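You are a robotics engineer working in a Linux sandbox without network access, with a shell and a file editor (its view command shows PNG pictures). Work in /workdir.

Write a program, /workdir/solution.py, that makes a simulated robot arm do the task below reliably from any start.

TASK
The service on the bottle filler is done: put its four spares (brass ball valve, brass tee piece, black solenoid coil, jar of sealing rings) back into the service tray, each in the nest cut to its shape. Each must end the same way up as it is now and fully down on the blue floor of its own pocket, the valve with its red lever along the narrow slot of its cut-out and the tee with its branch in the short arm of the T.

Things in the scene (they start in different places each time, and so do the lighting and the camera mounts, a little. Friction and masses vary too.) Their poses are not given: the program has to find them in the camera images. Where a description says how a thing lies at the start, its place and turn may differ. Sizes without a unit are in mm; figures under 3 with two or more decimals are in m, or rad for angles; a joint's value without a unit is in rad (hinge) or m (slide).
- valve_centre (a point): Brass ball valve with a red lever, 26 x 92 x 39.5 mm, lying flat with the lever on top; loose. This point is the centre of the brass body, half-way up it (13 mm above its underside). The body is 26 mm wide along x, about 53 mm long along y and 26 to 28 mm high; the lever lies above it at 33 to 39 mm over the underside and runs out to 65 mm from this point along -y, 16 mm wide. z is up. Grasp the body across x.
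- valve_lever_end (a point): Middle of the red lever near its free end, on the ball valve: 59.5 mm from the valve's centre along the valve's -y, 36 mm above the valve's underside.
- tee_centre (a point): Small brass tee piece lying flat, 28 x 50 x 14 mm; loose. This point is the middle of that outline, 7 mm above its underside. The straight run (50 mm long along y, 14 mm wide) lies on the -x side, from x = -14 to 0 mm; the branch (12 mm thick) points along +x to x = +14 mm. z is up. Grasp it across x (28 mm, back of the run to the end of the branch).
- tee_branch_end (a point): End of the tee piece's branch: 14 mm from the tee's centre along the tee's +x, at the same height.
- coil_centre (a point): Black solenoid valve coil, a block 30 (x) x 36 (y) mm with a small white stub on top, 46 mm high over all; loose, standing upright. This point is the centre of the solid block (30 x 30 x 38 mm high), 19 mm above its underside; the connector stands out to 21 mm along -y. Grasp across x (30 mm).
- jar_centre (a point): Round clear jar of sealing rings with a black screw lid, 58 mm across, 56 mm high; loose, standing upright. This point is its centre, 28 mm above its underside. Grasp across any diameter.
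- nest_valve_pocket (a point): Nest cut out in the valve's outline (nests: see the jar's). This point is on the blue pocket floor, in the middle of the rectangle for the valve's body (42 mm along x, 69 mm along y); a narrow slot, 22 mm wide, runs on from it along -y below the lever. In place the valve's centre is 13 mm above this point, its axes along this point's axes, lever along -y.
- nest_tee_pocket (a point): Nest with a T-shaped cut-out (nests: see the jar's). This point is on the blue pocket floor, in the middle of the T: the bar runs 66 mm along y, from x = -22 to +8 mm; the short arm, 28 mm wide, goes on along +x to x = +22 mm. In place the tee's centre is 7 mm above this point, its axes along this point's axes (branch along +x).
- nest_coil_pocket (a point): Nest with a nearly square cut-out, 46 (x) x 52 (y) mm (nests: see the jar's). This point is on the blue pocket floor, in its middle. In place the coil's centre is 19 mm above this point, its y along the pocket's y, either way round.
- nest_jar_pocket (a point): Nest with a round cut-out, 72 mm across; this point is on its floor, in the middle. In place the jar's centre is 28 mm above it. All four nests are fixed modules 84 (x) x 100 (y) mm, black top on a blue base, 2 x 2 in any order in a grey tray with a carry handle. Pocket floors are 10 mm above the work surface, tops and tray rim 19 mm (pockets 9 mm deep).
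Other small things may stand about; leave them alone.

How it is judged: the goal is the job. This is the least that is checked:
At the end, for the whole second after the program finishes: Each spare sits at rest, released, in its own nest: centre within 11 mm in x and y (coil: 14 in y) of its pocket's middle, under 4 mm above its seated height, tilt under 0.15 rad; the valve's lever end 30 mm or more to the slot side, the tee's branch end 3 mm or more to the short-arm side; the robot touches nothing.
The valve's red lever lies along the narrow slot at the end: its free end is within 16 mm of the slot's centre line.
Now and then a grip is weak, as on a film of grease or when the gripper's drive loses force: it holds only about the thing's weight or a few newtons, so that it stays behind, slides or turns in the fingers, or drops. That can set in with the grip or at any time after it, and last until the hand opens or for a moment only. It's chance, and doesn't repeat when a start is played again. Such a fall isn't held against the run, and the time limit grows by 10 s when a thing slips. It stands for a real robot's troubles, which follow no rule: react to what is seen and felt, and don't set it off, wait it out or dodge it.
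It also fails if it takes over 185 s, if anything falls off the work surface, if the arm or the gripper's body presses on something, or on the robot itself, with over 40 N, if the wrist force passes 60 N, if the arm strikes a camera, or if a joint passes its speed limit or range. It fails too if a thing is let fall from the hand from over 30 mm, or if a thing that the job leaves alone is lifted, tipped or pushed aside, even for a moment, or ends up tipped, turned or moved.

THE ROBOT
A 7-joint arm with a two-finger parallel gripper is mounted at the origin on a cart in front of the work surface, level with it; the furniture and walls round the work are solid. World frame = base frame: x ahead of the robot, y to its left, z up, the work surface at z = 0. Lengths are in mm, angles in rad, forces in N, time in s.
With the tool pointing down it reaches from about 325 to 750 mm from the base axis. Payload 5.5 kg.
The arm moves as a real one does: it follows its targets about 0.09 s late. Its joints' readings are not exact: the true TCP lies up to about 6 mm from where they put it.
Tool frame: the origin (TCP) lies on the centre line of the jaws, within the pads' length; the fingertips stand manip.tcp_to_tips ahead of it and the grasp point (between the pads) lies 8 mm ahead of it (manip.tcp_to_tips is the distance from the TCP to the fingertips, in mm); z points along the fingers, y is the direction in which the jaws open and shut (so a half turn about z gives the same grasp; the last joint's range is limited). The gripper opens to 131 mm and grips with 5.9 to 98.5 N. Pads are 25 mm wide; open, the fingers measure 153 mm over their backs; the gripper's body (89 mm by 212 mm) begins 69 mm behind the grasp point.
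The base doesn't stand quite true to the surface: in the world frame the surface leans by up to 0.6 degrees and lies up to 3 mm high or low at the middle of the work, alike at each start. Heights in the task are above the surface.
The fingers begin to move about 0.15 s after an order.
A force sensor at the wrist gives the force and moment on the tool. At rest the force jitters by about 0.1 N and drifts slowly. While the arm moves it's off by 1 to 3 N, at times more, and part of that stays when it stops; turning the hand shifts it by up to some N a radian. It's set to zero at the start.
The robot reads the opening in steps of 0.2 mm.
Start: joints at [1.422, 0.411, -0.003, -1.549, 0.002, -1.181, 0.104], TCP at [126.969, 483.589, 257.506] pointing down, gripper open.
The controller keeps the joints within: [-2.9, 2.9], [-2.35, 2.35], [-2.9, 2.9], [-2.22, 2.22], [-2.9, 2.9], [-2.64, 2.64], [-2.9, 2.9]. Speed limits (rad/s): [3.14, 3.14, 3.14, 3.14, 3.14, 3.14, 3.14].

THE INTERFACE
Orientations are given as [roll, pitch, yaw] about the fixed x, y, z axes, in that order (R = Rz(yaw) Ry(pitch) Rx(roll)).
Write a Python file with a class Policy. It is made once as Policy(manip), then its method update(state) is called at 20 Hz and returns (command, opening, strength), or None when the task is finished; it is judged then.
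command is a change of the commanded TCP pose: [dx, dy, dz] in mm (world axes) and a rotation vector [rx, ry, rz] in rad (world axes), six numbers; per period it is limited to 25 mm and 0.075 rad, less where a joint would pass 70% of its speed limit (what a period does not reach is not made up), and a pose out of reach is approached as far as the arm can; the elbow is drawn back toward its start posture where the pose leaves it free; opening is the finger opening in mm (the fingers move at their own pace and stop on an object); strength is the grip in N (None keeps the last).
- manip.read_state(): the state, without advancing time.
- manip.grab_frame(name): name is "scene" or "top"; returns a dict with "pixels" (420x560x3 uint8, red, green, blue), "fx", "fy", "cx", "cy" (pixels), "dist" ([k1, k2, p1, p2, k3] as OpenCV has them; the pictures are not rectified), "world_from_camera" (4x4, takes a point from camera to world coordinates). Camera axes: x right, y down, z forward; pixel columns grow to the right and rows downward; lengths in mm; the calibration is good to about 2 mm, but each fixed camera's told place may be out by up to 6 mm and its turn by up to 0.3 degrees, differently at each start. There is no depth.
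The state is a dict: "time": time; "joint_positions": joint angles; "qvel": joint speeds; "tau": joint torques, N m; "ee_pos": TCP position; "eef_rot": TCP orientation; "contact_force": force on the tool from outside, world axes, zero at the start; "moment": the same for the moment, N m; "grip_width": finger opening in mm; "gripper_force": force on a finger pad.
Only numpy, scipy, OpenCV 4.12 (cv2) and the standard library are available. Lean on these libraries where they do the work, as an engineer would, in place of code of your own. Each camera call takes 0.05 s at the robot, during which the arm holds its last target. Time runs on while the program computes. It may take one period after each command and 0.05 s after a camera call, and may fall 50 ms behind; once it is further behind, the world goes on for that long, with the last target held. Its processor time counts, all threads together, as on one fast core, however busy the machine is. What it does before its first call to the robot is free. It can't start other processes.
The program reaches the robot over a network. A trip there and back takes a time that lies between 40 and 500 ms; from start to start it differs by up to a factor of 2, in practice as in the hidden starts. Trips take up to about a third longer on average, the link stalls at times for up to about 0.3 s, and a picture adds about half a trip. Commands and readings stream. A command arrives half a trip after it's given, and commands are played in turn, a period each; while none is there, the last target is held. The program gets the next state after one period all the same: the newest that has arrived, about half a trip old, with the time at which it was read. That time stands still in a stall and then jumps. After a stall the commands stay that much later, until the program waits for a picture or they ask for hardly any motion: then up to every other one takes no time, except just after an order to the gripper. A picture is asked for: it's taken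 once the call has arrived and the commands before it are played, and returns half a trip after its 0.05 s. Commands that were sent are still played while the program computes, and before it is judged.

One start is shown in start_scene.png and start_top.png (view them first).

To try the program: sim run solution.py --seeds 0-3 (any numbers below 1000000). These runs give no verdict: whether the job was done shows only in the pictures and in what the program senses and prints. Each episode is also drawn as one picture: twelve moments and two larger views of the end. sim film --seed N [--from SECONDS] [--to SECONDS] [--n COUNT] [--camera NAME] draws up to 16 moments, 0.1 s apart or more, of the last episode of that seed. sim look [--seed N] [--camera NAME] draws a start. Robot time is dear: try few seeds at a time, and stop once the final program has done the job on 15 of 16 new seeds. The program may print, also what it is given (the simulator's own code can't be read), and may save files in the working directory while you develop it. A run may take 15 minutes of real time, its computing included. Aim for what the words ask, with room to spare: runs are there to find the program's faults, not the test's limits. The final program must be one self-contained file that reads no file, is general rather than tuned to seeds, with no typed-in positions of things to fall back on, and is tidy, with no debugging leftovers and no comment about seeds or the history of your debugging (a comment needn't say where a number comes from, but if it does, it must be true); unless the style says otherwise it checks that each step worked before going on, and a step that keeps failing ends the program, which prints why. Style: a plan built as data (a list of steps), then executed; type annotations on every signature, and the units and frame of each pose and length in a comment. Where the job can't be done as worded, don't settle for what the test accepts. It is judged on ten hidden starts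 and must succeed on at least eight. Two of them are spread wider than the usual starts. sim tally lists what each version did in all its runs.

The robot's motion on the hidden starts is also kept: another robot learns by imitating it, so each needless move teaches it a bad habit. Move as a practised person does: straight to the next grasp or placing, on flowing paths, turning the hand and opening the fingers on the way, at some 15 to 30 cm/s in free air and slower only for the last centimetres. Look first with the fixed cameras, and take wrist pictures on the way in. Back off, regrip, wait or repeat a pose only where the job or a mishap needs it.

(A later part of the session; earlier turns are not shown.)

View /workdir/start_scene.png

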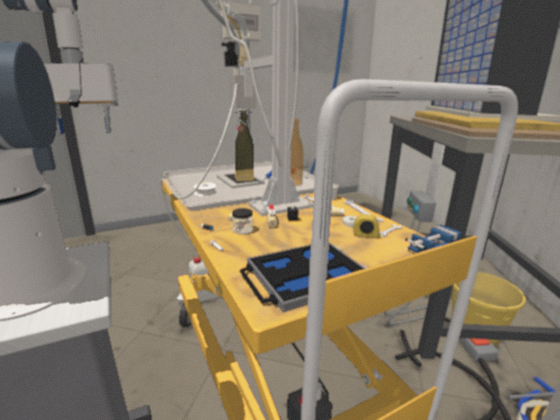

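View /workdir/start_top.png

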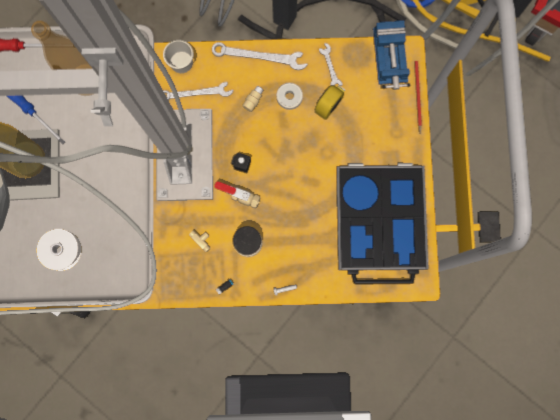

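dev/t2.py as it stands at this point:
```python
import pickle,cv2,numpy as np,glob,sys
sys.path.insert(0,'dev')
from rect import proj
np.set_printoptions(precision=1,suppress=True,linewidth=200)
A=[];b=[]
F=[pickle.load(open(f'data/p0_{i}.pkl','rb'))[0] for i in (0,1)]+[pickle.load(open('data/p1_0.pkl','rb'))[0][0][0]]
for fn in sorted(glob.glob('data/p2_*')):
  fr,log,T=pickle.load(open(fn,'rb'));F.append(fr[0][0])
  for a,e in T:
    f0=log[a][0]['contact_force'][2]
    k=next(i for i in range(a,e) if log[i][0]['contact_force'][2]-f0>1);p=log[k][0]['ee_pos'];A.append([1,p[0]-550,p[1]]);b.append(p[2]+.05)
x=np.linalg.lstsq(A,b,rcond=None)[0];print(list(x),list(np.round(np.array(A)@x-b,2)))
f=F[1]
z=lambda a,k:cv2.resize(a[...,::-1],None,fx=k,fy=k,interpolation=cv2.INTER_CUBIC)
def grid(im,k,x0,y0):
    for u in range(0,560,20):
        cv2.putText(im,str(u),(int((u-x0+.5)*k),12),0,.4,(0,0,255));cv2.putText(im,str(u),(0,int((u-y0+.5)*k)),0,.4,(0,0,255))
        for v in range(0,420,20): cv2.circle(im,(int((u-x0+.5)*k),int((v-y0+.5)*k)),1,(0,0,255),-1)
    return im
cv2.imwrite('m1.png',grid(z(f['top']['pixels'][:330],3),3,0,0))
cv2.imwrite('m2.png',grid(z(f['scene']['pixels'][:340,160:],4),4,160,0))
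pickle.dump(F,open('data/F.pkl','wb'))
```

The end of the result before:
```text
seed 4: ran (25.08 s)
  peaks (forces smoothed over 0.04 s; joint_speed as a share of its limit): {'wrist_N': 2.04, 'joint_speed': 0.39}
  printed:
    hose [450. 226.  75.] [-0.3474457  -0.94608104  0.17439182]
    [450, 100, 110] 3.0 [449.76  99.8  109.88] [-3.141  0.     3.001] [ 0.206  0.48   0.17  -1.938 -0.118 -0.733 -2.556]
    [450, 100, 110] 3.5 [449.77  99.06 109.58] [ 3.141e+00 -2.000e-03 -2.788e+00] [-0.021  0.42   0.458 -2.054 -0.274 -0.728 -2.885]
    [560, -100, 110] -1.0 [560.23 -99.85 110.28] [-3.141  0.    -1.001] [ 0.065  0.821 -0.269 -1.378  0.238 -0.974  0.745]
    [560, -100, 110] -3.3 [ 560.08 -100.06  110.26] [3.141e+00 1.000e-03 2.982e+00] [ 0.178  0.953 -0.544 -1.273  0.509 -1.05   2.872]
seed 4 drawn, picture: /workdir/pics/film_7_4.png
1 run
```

```bash
cd /workdir; cat > dev/vision.py <<'E'
from __future__ import annotations

from collections.abc import Callable, Iterator, Sequence
from dataclasses import dataclass, field, replace
from typing import Any

import cv2
import numpy as np
from scipy.spatial.transform import Rotation

Array = np.ndarray
cv2.setNumThreads(1)

# ----------------------------------------------------------------------------- shapes

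POCKET_FLOOR = 10.0  # mm above the surface
TRAY_TOP = 19.0  # mm above the surface
WORK_AREA = ((370.0, -305.0), (780.0, 275.0))  # mm, world xy corners of the searched area


def box(x0: float, x1: float, y0: float, y1: float) -> Array:
    """Corners of a rectangle, mm."""
    return np.array([[x0, y0], [x1, y0], [x1, y1], [x0, y1]], float)


def disc(radius: float) -> Array:
    """Corners of a polygon that stands in for a circle, mm."""
    angle = np.linspace(0, 2 * np.pi, 32, endpoint=False)
    return radius * np.stack([np.cos(angle), np.sin(angle)], 1)


def turn(yaw: float) -> Array:
    """2x2 rotation by yaw, rad."""
    return np.array([[np.cos(yaw), -np.sin(yaw)], [np.sin(yaw), np.cos(yaw)]])


def wrap(angle: float, period: float = 2 * np.pi) -> float:
    """The angle, rad, brought within half a period of zero."""
    return (angle + period / 2) % period - period / 2


@dataclass(frozen=True)
class Prism:
    """Upright convex piece of a thing, in the thing's own frame."""

    outline: Array  # mm, xy corners
    low: float  # mm above the thing's underside
    high: float  # mm above the thing's underside
    shade: float = 1.0  # pieces of different shade show an edge between them


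@dataclass(frozen=True)
class Spot:
    """Where an upright thing is, in the world frame as the top camera has it."""

    xy: Array  # mm
    yaw: float  # rad
    base: float  # mm, its underside above the surface
    score: float = 1.0  # how well its edges matched, 0 to 1


LOOKS = {
    "valve": (Prism(box(-12, 12, -26.5, 26.5), 10, 20, 0.3), Prism(box(-8, 8, -22, 9), 36, 37, 1.0),
              Prism(box(-8, 8, -65, -22), 35, 38, 0.7)),
    "tee": (Prism(box(-13.5, -0.5, -25, 25), 7, 8), Prism(box(-7, 14, -6, 6), 7, 8)),
    "coil": (Prism(box(-15, 15, -15, 15), 0, 38), Prism(box(-10, 10, -21, -15), 6, 30),
             Prism(disc(5.5), 42, 46, 0.0)),
    "jar": (Prism(disc(29), 54, 56),),
}
POCKETS = {
    "valve": (Prism(box(-21, 21, -34.5, 34.5), 4, 5), Prism(box(-11, 11, -58, -34), 4, 5)),
    "tee": (Prism(box(-22, 8, -33, 33), 4, 5), Prism(box(7, 22, -14, 14), 4, 5)),
    "coil": (Prism(box(-23, 23, -26, 26), 4, 5),),
    "jar": (Prism(disc(36), 4, 5),),
}

# ----------------------------------------------------------------------------- top camera


def ramp(value: Array, low: float, high: float) -> Array:
    """0 at low, 1 at high, clipped beyond."""
    return np.clip((value - low) / (high - low), 0, 1)


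class View:
    """One picture of the top camera."""

    def __init__(self, frame: dict[str, Any]) -> None:
        self.pixels = frame["pixels"].astype(np.float32)
        pose = np.asarray(frame["world_from_camera"], float)
        self.eye = pose[:3, 3]  # mm, world
        self.axes = pose[:3, :3]
        self.focal = np.array([frame["fx"], frame["fy"]])  # px
        self.centre = np.array([frame["cx"], frame["cy"]])  # px
        self.dist = np.asarray(frame["dist"], float)

    def project(self, points: Array) -> Array:
        """Pixels (..., 2) of world points (..., 3), mm."""
        matrix = np.array([[self.focal[0], 0, self.centre[0]], [0, self.focal[1], self.centre[1]], [0, 0, 1]])
        local = (points.reshape(-1, 3) - self.eye) @ self.axes
        pixels, _ = cv2.projectPoints(local, np.zeros(3), np.zeros(3), matrix, self.dist)
        return pixels.reshape(*points.shape[:-1], 2)

    def onto(self, points: Array, level: float) -> Array:
        """World xy, mm, at which points (..., 3) appear on the plane z = level."""
        return self.eye[:2] + (points[..., :2] - self.eye[:2]) * (self.eye[2] - level) / (self.eye[2] - points[..., 2:])

    def plan(self, corner: Array, size: Sequence[int], level: float) -> Array:
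        """The plane z = level at 1 px per mm: column = world x, row = world y, both from corner."""
        step = 10  # mm between exactly projected points
        x, y = (corner[i] + np.arange(-1, size[i] // step + 2) * step + (step - 1) / 2 for i in (0, 1))
        grid = self.project(np.stack(np.broadcast_arrays(x, y[:, None], level), -1)).astype(np.float32)
        grid = cv2.resize(grid, None, fx=step, fy=step)[step:step + size[1], step:step + size[0]]
        return cv2.remap(self.pixels, grid, None, cv2.INTER_CUBIC, borderMode=cv2.BORDER_REPLICATE).clip(1, 255)

    def work_plan(self, level: float) -> Array:
        """The plan of the whole work area."""
        low, high = np.array(WORK_AREA)
        return self.plan(low, (high - low).astype(int), level)


def edge_field(image: Array, faint: float) -> Array:
    """Edge directions as doubled angles (2 channels); of about unit length at any edge steeper than faint."""
    gx, gy = (np.atleast_3d(cv2.Sobel(image, cv2.CV_32F, dx, 1 - dx, scale=1 / 8)) for dx in (1, 0))
    xx, yy, xy = (gx * gx).sum(2), (gy * gy).sum(2), (gx * gy).sum(2)
    return np.dstack([xx - yy, 2 * xy]) / (cv2.dilate(xx + yy, np.ones((5, 5))) + faint**2)[..., None]


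def draw(view: View, prisms: Sequence[Prism], spot: Spot, corner: Array, size: Sequence[int], level: float) -> Array:
    """The prisms at spot as View.plan would show them: their shades on a ground of 0."""
    fine = 2
    image = np.zeros((size[1] * fine, size[0] * fine), np.float32)
    for prism in prisms:
        xy = prism.outline @ turn(spot.yaw).T + spot.xy
        solid = np.vstack([np.c_[xy, np.full(len(xy), spot.base + z)] for z in (prism.low, prism.high)])
        pixels = ((view.onto(solid, level) - corner + 0.5) * fine - 0.5) * 16
        cv2.fillConvexPoly(image, cv2.convexHull(pixels.round().astype(np.int32)), prism.shade, shift=4)
    return cv2.resize(image, tuple(size), interpolation=cv2.INTER_AREA)


def fit(view: View, prisms: Sequence[Prism], mark: Array, seen: Array, base: float, yaws: Array) -> Spot:
    """Match the prisms' edges to the picture.

    mark is a point (x, y, z) of the thing, mm in its own frame, that was seen at about the world
    point seen (x, y, z); base is the thing's underside, mm above the surface; yaws are tried, rad.
    """
    reach = 6  # mm that the mark may be off
    level = base + mark[2]
    anchor = view.onto(seen, level)
    half = int(max(np.linalg.norm(p.outline - mark[:2], axis=1).max() for p in prisms)) + 12
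    edges = edge_field(view.plan(anchor - half - reach, (2 * (half + reach),) * 2, level), 2.0)

    def match(yaw: float) -> Spot:
        spot = Spot(anchor - turn(yaw) @ mark[:2], yaw, base)
        shape = draw(view, prisms, spot, anchor - half, (2 * half,) * 2, level)
        model = edge_field(cv2.GaussianBlur(shape, (0, 0), 1.3), 0.08)
        scores = cv2.matchTemplate(edges, model, cv2.TM_CCORR) / (model**2).sum()
        _, score, _, shift = cv2.minMaxLoc(cv2.resize(scores, None, fx=3, fy=3, interpolation=cv2.INTER_CUBIC))
        return Spot(spot.xy + (np.array(shift) - 1) / 3 - reach, wrap(yaw), base, score)

    best = max(map(match, yaws), key=lambda spot: spot.score)
    if len(yaws) == 1:
        return best
    return max(map(match, best.yaw + np.arange(-4, 5) * 0.02), key=lambda spot: spot.score)


def blobs(mask: Array, level: float, least: float, most: float) -> Iterator[tuple[Array, float]]:
    """Centre (mm, world xyz) and long axis (rad) of each patch of least to most mm2 in a work plan mask."""
    count, labels, stats, centres = cv2.connectedComponentsWithStats(mask.astype(np.uint8))
    for i in range(1, count):
        x, y, w, h, area = stats[i]
        if least <= area <= most:
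            m = cv2.moments((labels[y:y + h, x:x + w] == i).astype(np.uint8))
            yield np.r_[centres[i] + WORK_AREA[0], level], np.arctan2(2 * m["mu11"], m["mu20"] - m["mu02"]) / 2


def blueness(image: Array) -> Array:
    """1 on a pocket floor, 0 on the tray and the spares, in light or shade."""
    return ramp((image[..., 2] - image[..., 0]) / (image[..., 2] + image[..., 0]), 0.12, 0.3)


def find_nests(view: View) -> dict[str, Spot]:
    """The four empty pockets."""
    level = (POCKET_FLOOR + TRAY_TOP) / 2
    patches = list(blobs(blueness(view.work_plan(level)) > 0.5, level, 1500, 5000))
    marks = {"valve": (0, -7, 4.5), "tee": (-3.4, 0, 4.5), "coil": (0, 0, 4.5), "jar": (0, 0, 4.5)}  # mm, centroids
    nests = {}
    for name, prisms in POCKETS.items():
        fits = []
        for seen, axis in patches:
            along = nests["valve"].yaw if nests else axis + np.pi / 2
            yaws = along + np.array([0, np.pi] if name in ("valve", "tee") else [0])
            fits.append(fit(view, prisms, np.array(marks[name]), seen, POCKET_FLOOR, yaws))
        best = int(np.argmax([spot.score for spot in fits]))
        nests[name] = fits[best]
        del patches[best]
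    return nests


def peaks(cue: Array, level: float, least: float) -> list[Array]:
    """World points, mm, of the three highest separate peaks over least in a work plan cue."""
    rows, columns = np.nonzero((cue > least) & (cue == cv2.dilate(cue, np.ones((31, 31)))))
    order = np.argsort(-cue[rows, columns])[:3]
    return [np.r_[np.array([columns[i], rows[i]]) + WORK_AREA[0], level] for i in order]


def ring(radius: int, thickness: int = 1) -> Array:
    """A circular kernel, radius in px; filled if thickness is -1."""
    return cv2.circle(np.zeros((2 * radius + 1,) * 2, np.uint8), (radius, radius), radius, 1, thickness)


def sight_valve(view: View) -> Iterator[tuple[Array, Array]]:
    """The red lever: where it may be (mm, world) and the yaws (rad) that go with it."""
    red, green, _ = cv2.split(view.work_plan(38))
    for seen, axis in blobs((red - green) / (red + green) > 0.38, 38, 400, 1100):
        yield seen, axis + np.array([-np.pi / 2, np.pi / 2])


def sight_tee(view: View) -> Iterator[tuple[Array, Array]]:
    """Small pale brass patches: where they are (mm, world) and the yaws (rad) to try."""
    image = view.work_plan(8)
    pale = image.min(2)
    relief = cv2.morphologyEx(pale, cv2.MORPH_TOPHAT, np.ones((25, 25)))
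    brass = ramp(relief, 20, 60) * ramp(image[..., 2] / image[..., 0], 0.9, 0.8) * ramp(image[..., 1] / image[..., 0], 0.7, 0.8)
    for seen in peaks(cv2.GaussianBlur(brass, (0, 0), 8), 8, 0.2):
        yield seen, np.arange(0, 2 * np.pi, 0.17)


def sight_coil(view: View) -> Iterator[tuple[Array, Array]]:
    """White dots with black all round: where they are (mm, world) and the yaws (rad) to try."""
    image = view.work_plan(45)
    contrast = cv2.GaussianBlur(image.min(2), (0, 0), 2) - cv2.dilate(image[..., 0], ring(10))
    for seen in peaks(cv2.GaussianBlur(contrast, (0, 0), 1), 45, 15):
        yield seen, np.arange(0, 2 * np.pi, 0.15)


def sight_jar(view: View) -> Iterator[tuple[Array, Array]]:
    """Plain dark discs of the lid's size: where they are (mm, world), and a yaw of 0."""
    image = view.work_plan(56)
    edges = edge_field(image, 2.0)
    model = edge_field(cv2.GaussianBlur(np.pad(ring(29, -1), 5).astype(np.float32), (0, 0), 1.3), 0.08)
    roundness = sum(cv2.filter2D(edges[..., i], -1, model[..., i]) for i in (0, 1)) / (model**2).sum()
    unlike_lid = np.maximum(ramp(image.max(2), 130, 160), blueness(image))
    for seen in peaks(roundness * (cv2.blur(unlike_lid, (35, 35)) < 0.1), 56, 0.25):
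        yield seen, np.zeros(1)

SIGHT={"valve":(sight_valve,(0,-43.5,38)),"tee":(sight_tee,(-5.5,0,8)),"coil":(sight_coil,(0,0,45)),"jar":(sight_jar,(0,0,56))}
def find_all(view,name):
    s,mark=SIGHT[name]
    return sorted([fit(view,LOOKS[name],np.array(mark,float),seen,0.,yaws) for seen,yaws in s(view)],key=lambda s:-s.score)
E
cat > dev/tv.py <<'E'
import sys,pickle,time;sys.path.insert(0,'dev')
from vision import *
np.set_printoptions(precision=0,suppress=True,linewidth=200)
F=pickle.load(open('data/F.pkl','rb'));ref=F[1]['top']
def frames():
    for s in range(48):
        f=dict(ref);f['pixels']=cv2.imread(f'looks/s{s}.png')[...,::-1].copy();yield s,f
tiles=[]
for s,f in frames():
    t=time.process_time();v=View(f);N=find_nests(v);t1=time.process_time();P={n:find_all(v,n) for n in LOOKS};t2=time.process_time()
    print(s,f'{t1-t:.2f} {t2-t1:.2f}',' '.join(f'{n.score:.2f}' for n in N.values()),f"dyaw {N['valve'].yaw-N['tee'].yaw:.2f}|",' | '.join(n+' '+','.join(f'{x.score:.2f}' for x in p) for n,p in P.items()))
    row=[]
    for n,sp,pr in [(n,P[n][0] if P[n] else None,LOOKS[n]) for n in P]+[(n,N[n],POCKETS[n]) for n in ('valve','tee')]:
        if sp is None: row.append(np.zeros((200,200,3),np.uint8));continue
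        c=sp.xy-50+(turn(sp.yaw)@[0,-18] if n=='valve' else 0)
        im=cv2.resize(v.plan(c,(100,100),10),None,fx=2,fy=2).astype(np.uint8)[...,::-1].copy()
        d=cv2.resize(draw(v,pr,sp,c,(100,100),10),None,fx=2,fy=2)
        im[cv2.Canny((d*255).astype(np.uint8),40,80)>0]=(0,255,0);cv2.putText(im,str(s),(2,14),0,.5,(255,0,255));row.append(im)
    tiles.append(row)
for k,nm in enumerate(['valve','tee','coil','jar','nv','nt']):
    cv2.imwrite(f'v_{nm}.png',np.vstack([np.hstack([t[k] for t in tiles[i:i+8]]) for i in range(0,48,8)]))
E
python3 dev/tv.py
```

```text
0 0.18 0.44 0.87 0.81 0.81 0.84 dyaw 0.00| valve 0.85 | tee 0.80,0.30,0.26 | coil 0.74,0.18 | jar 0.67,0.25
1 0.16 0.49 0.81 0.81 0.76 0.85 dyaw 0.00| valve 0.86 | tee 0.71,0.29,0.27 | coil 0.81,0.18,0.16 | jar 0.66,0.37,0.26
2 0.17 0.44 0.62 0.69 0.67 0.60 dyaw 0.00| valve 0.75 | tee 0.62,0.35,0.35 | coil 0.65,0.19 | jar 0.58,0.34,0.32
3 0.17 0.43 0.70 0.73 0.68 0.66 dyaw 0.00| valve 0.83 | tee 0.59,0.35,0.22 | coil 0.77,0.22 | jar 0.60,0.30,0.19
4 0.17 0.51 0.85 0.85 0.85 0.89 dyaw 0.00| valve 0.82 | tee 0.66,0.45,0.32 | coil 0.85,0.28,0.21 | jar 0.72,0.25,0.20
5 0.17 0.36 0.61 0.57 0.60 0.56 dyaw 0.02| valve 0.82 | tee 0.66,0.25,0.24 | coil 0.72 | jar 0.61,0.22,0.22
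6 0.16 0.37 0.68 0.71 0.67 0.62 dyaw 0.00| valve 0.78 | tee 0.70,0.29,0.19 | coil 0.76 | jar 0.63,0.30,0.28
7 0.16 0.42 0.89 0.86 0.79 0.84 dyaw 0.00| valve 0.92 | tee 0.64,0.32,0.31 | coil 0.80,0.19 | jar 0.80,0.48,0.27
8 0.16 0.35 0.71 0.66 0.64 0.63 dyaw 0.00| valve 0.83 | tee 0.70,0.36,0.28 | coil 0.82 | jar 0.81,0.31,0.30
9 0.14 0.33 0.66 0.67 0.71 0.67 dyaw 0.00| valve 0.81 | tee 0.67,0.38,0.23 | coil 0.69 | jar 0.66,0.27,0.26
10 0.15 0.34 0.69 0.63 0.57 0.60 dyaw 0.00| valve 0.80 | tee 0.58,0.35,0.35 | coil 0.71 | jar 0.77,0.25,0.20
11 0.15 0.45 0.88 0.81 0.79 0.87 dyaw 0.00| valve 0.79,0.36 | tee 0.69,0.49,0.37 | coil 0.77,0.27 | jar 0.70,0.48,0.47
12 0.16 0.41 0.62 0.68 0.57 0.56 dyaw 0.00| valve 0.73 | tee 0.73,0.26,0.26 | coil 0.75,0.19 | jar 0.70,0.31,0.30
13 0.16 0.41 0.83 0.77 0.84 0.86 dyaw 0.00| valve 0.86 | tee 0.71,0.25,0.22 | coil 0.79,0.23 | jar 0.77,0.29
14 0.16 0.36 0.73 0.71 0.71 0.78 dyaw 0.00| valve 0.83 | tee 0.44,0.34,0.24 | coil 0.83 | jar 0.63,0.39,0.12
15 0.16 0.36 0.75 0.71 0.75 0.75 dyaw -0.02| valve 0.78 | tee 0.61,0.20,0.16 | coil 0.84 | jar 0.70,0.30
16 0.16 0.42 0.68 0.69 0.64 0.61 dyaw 0.00| valve 0.81 | tee 0.61,0.45,0.29 | coil 0.74,0.21 | jar 0.72,0.35,0.26
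17 0.15 0.42 0.89 0.85 0.79 0.89 dyaw 0.00| valve 0.85 | tee 0.74,0.33,0.27 | coil 0.86,0.18 | jar 0.73,0.42,0.30
18 0.16 0.35 0.79 0.73 0.71 0.67 dyaw 0.00| valve 0.74 | tee 0.72,0.37,0.36 | coil 0.80 | jar 0.74,0.42,0.23
19 0.15 0.41 0.72 0.64 0.66 0.60 dyaw 0.00| valve 0.74 | tee 0.56,0.31,0.30 | coil 0.84,0.23 | jar 0.62,0.33
20 0.16 0.35 0.68 0.58 0.58 0.69 dyaw -0.02| valve 0.75 | tee 0.74,0.36,0.24 | coil 0.71 | jar 0.63,0.46,0.33
21 0.16 0.43 0.59 0.54 0.60 0.61 dyaw 0.00| valve 0.77 | tee 0.69,0.45,0.26 | coil 0.72,0.16 | jar 0.58,0.42,0.24
22 0.16 0.42 0.63 0.66 0.61 0.61 dyaw 0.02| valve 0.82 | tee 0.64,0.42,0.25 | coil 0.70,0.18 | jar 0.62,0.37,0.22
23 0.16 0.40 0.82 0.66 0.64 0.64 dyaw 0.00| valve 0.81 | tee 0.68,0.32,0.31 | coil 0.77,0.12 | jar 0.68,0.39,0.30
24 0.15 0.42 0.75 0.81 0.70 0.81 dyaw 0.04| valve 0.81 | tee 0.68,0.40,0.37 | coil 0.79,0.23 | jar 0.75,0.34,0.28
25 0.16 0.41 0.66 0.64 0.61 0.60 dyaw 0.02| valve 0.80 | tee 0.64,0.35,0.30 | coil 0.79,0.16 | jar 0.61,0.30
26 0.15 0.35 0.74 0.68 0.67 0.67 dyaw 0.02| valve 0.80 | tee 0.68,0.28,0.19 | coil 0.80 | jar 0.75,0.32,0.27
27 0.16 0.41 0.62 0.54 0.60 0.60 dyaw 0.02| valve 0.72 | tee 0.63,0.43,0.20 | coil 0.69,0.20 | jar 0.69,0.33,0.25
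28 0.16 0.34 0.71 0.69 0.75 0.71 dyaw 0.00| valve 0.77 | tee 0.66,0.41,0.29 | coil 0.79 | jar 0.62,0.35,0.25
29 0.15 0.39 0.82 0.79 0.82 0.72 dyaw 0.00| valve 0.86 | tee 0.60,0.44,0.28 | coil 0.74,0.21 | jar 0.70,0.40,0.19
30 0.15 0.35 0.65 0.66 0.67 0.64 dyaw 0.00| valve 0.80 | tee 0.60,0.37,0.33 | coil 0.65 | jar 0.60,0.36,0.35
31 0.16 0.41 0.65 0.70 0.72 0.69 dyaw 0.02| valve 0.63 | tee 0.68,0.31,0.22 | coil 0.79,0.20 | jar 0.69,0.44,0.27
32 0.16 0.41 0.75 0.75 0.72 0.65 dyaw 0.00| valve 0.82 | tee 0.71,0.25,0.21 | coil 0.86,0.17 | jar 0.73,0.32,0.31
33 0.16 0.41 0.78 0.80 0.81 0.77 dyaw 0.00| valve 0.85 | tee 0.72,0.43,0.24 | coil 0.82,0.19 | jar 0.65,0.32
34 0.16 0.39 0.73 0.73 0.69 0.74 dyaw -0.02| valve 0.81 | tee 0.77,0.33,0.25 | coil 0.80,0.24 | jar 0.68,0.32,0.23
35 0.15 0.41 0.78 0.76 0.72 0.72 dyaw -0.02| valve 0.78 | tee 0.64,0.23,0.23 | coil 0.77,0.14 | jar 0.69,0.41,0.31
36 0.15 0.35 0.72 0.77 0.78 0.67 dyaw 0.00| valve 0.78 | tee 0.61,0.46,0.23 | coil 0.72 | jar 0.73,0.28,0.25
37 0.15 0.40 0.73 0.74 0.72 0.71 dyaw 0.00| valve 0.77 | tee 0.62,0.36,0.24 | coil 0.83,0.15 | jar 0.61,0.35,0.25
38 0.15 0.35 0.85 0.82 0.92 0.94 dyaw 0.00| valve 0.80 | tee 0.68,0.41,0.27 | coil 0.83 | jar 0.65,0.28
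39 0.15 0.39 0.84 0.80 0.80 0.81 dyaw 0.00| valve 0.93 | tee 0.56,0.43,0.27 | coil 0.75,0.25 | jar 0.68,0.28
40 0.15 0.34 0.85 0.80 0.80 0.84 dyaw 0.00| valve 0.86 | tee 0.60,0.33,0.26 | coil 0.76 | jar 0.68,0.27
41 0.15 0.35 0.69 0.61 0.71 0.63 dyaw -0.02| valve 0.80 | tee 0.70,0.43,0.22 | coil 0.84 | jar 0.69,0.31,0.30
42 0.15 0.34 0.69 0.63 0.71 0.64 dyaw 0.00| valve 0.83 | tee 0.62,0.49,0.22 | coil 0.80 | jar 0.68,0.33,0.23
43 0.15 0.39 0.66 0.62 0.67 0.66 dyaw -0.02| valve 0.90 | tee 0.59,0.33,0.29 | coil 0.79,0.19 | jar 0.67,0.38,0.22
44 0.15 0.40 0.73 0.69 0.67 0.73 dyaw 0.00| valve 0.92 | tee 0.70,0.27,0.14 | coil 0.77,0.18 | jar 0.66,0.30
45 0.16 0.46 0.76 0.66 0.72 0.76 dyaw 0.00| valve 0.82 | tee 0.59,0.50,0.26 | coil 0.77,0.30,0.23 | jar 0.65,0.47,0.44
46 0.16 0.30 0.69 0.73 0.67 0.77 dyaw 0.00| valve 0.85 | tee 0.79,0.33 | coil 0.90 | jar 0.77,0.29,0.26
47 0.16 0.35 0.95 0.92 0.87 0.99 dyaw 0.00| valve 0.91 | tee 0.68,0.35,0.26 | coil 0.86 | jar 0.71,0.28
```

View /workdir/v_tee.png

View /workdir/v_coil.png

View /workdir/v_valve.png

View /workdir/v_nv.png

View /workdir/v_jar.png

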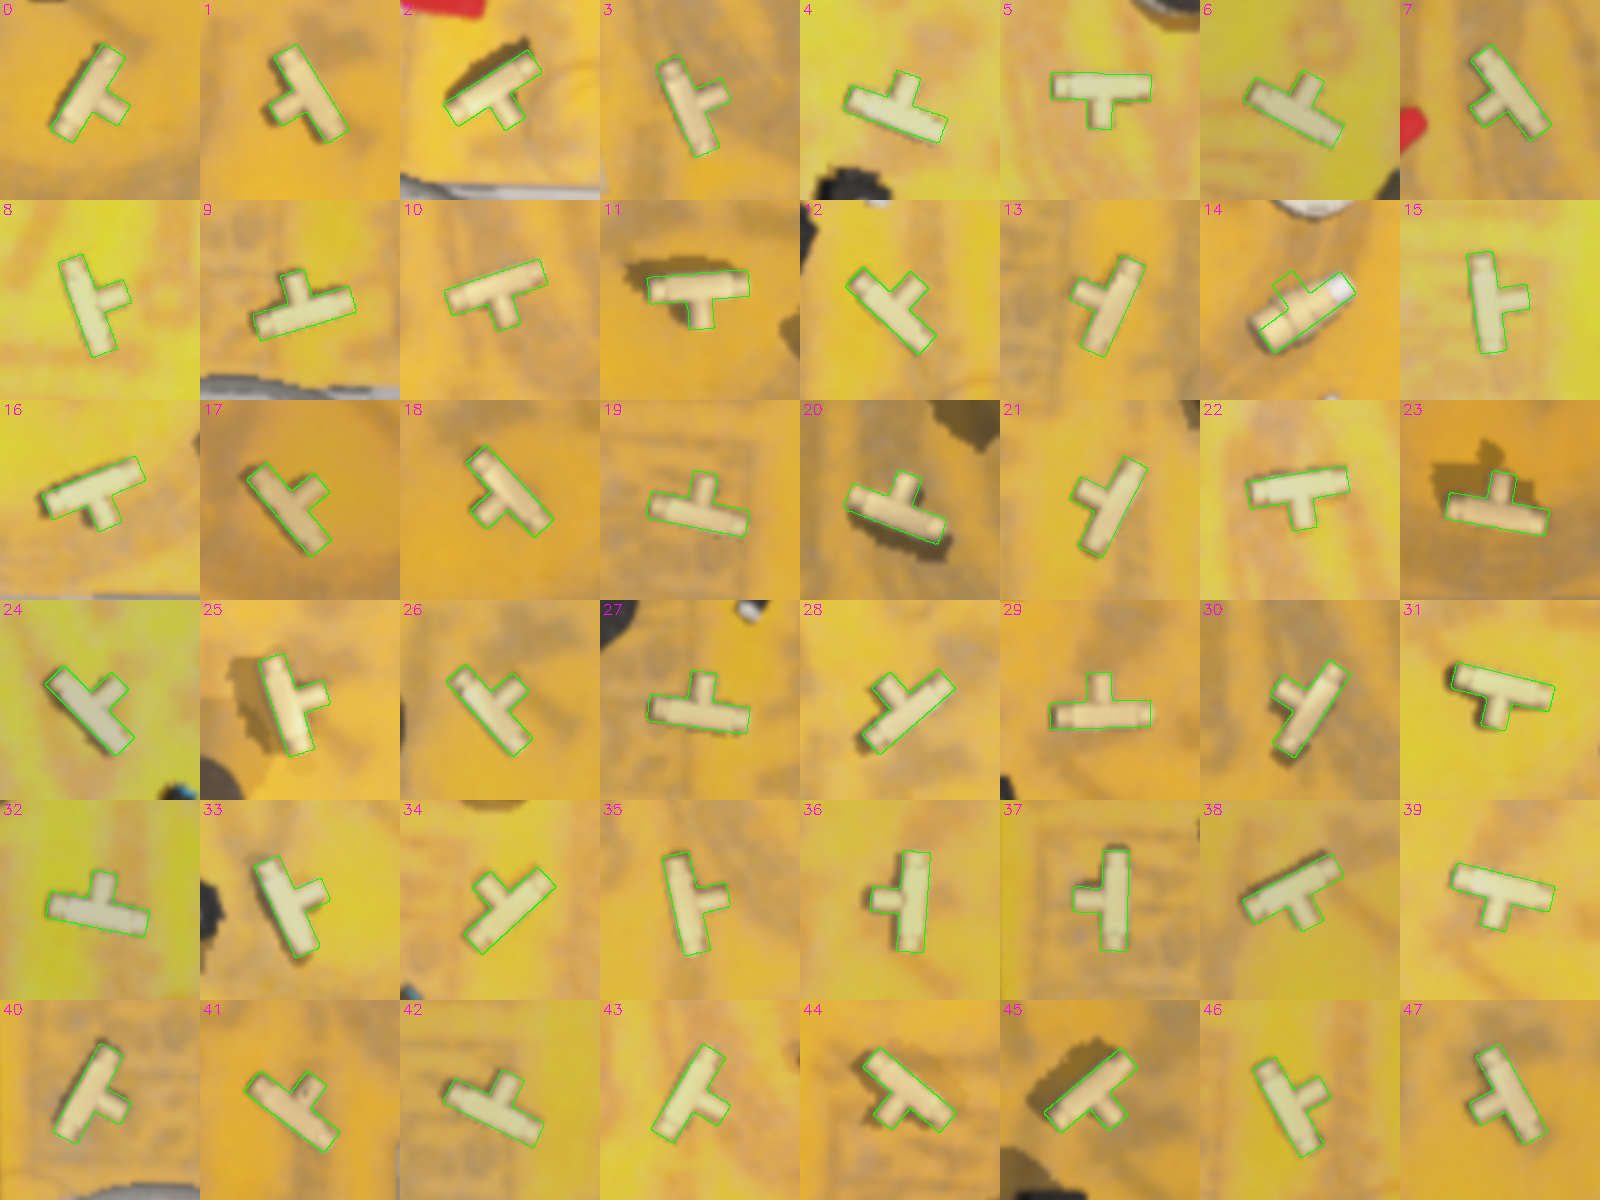

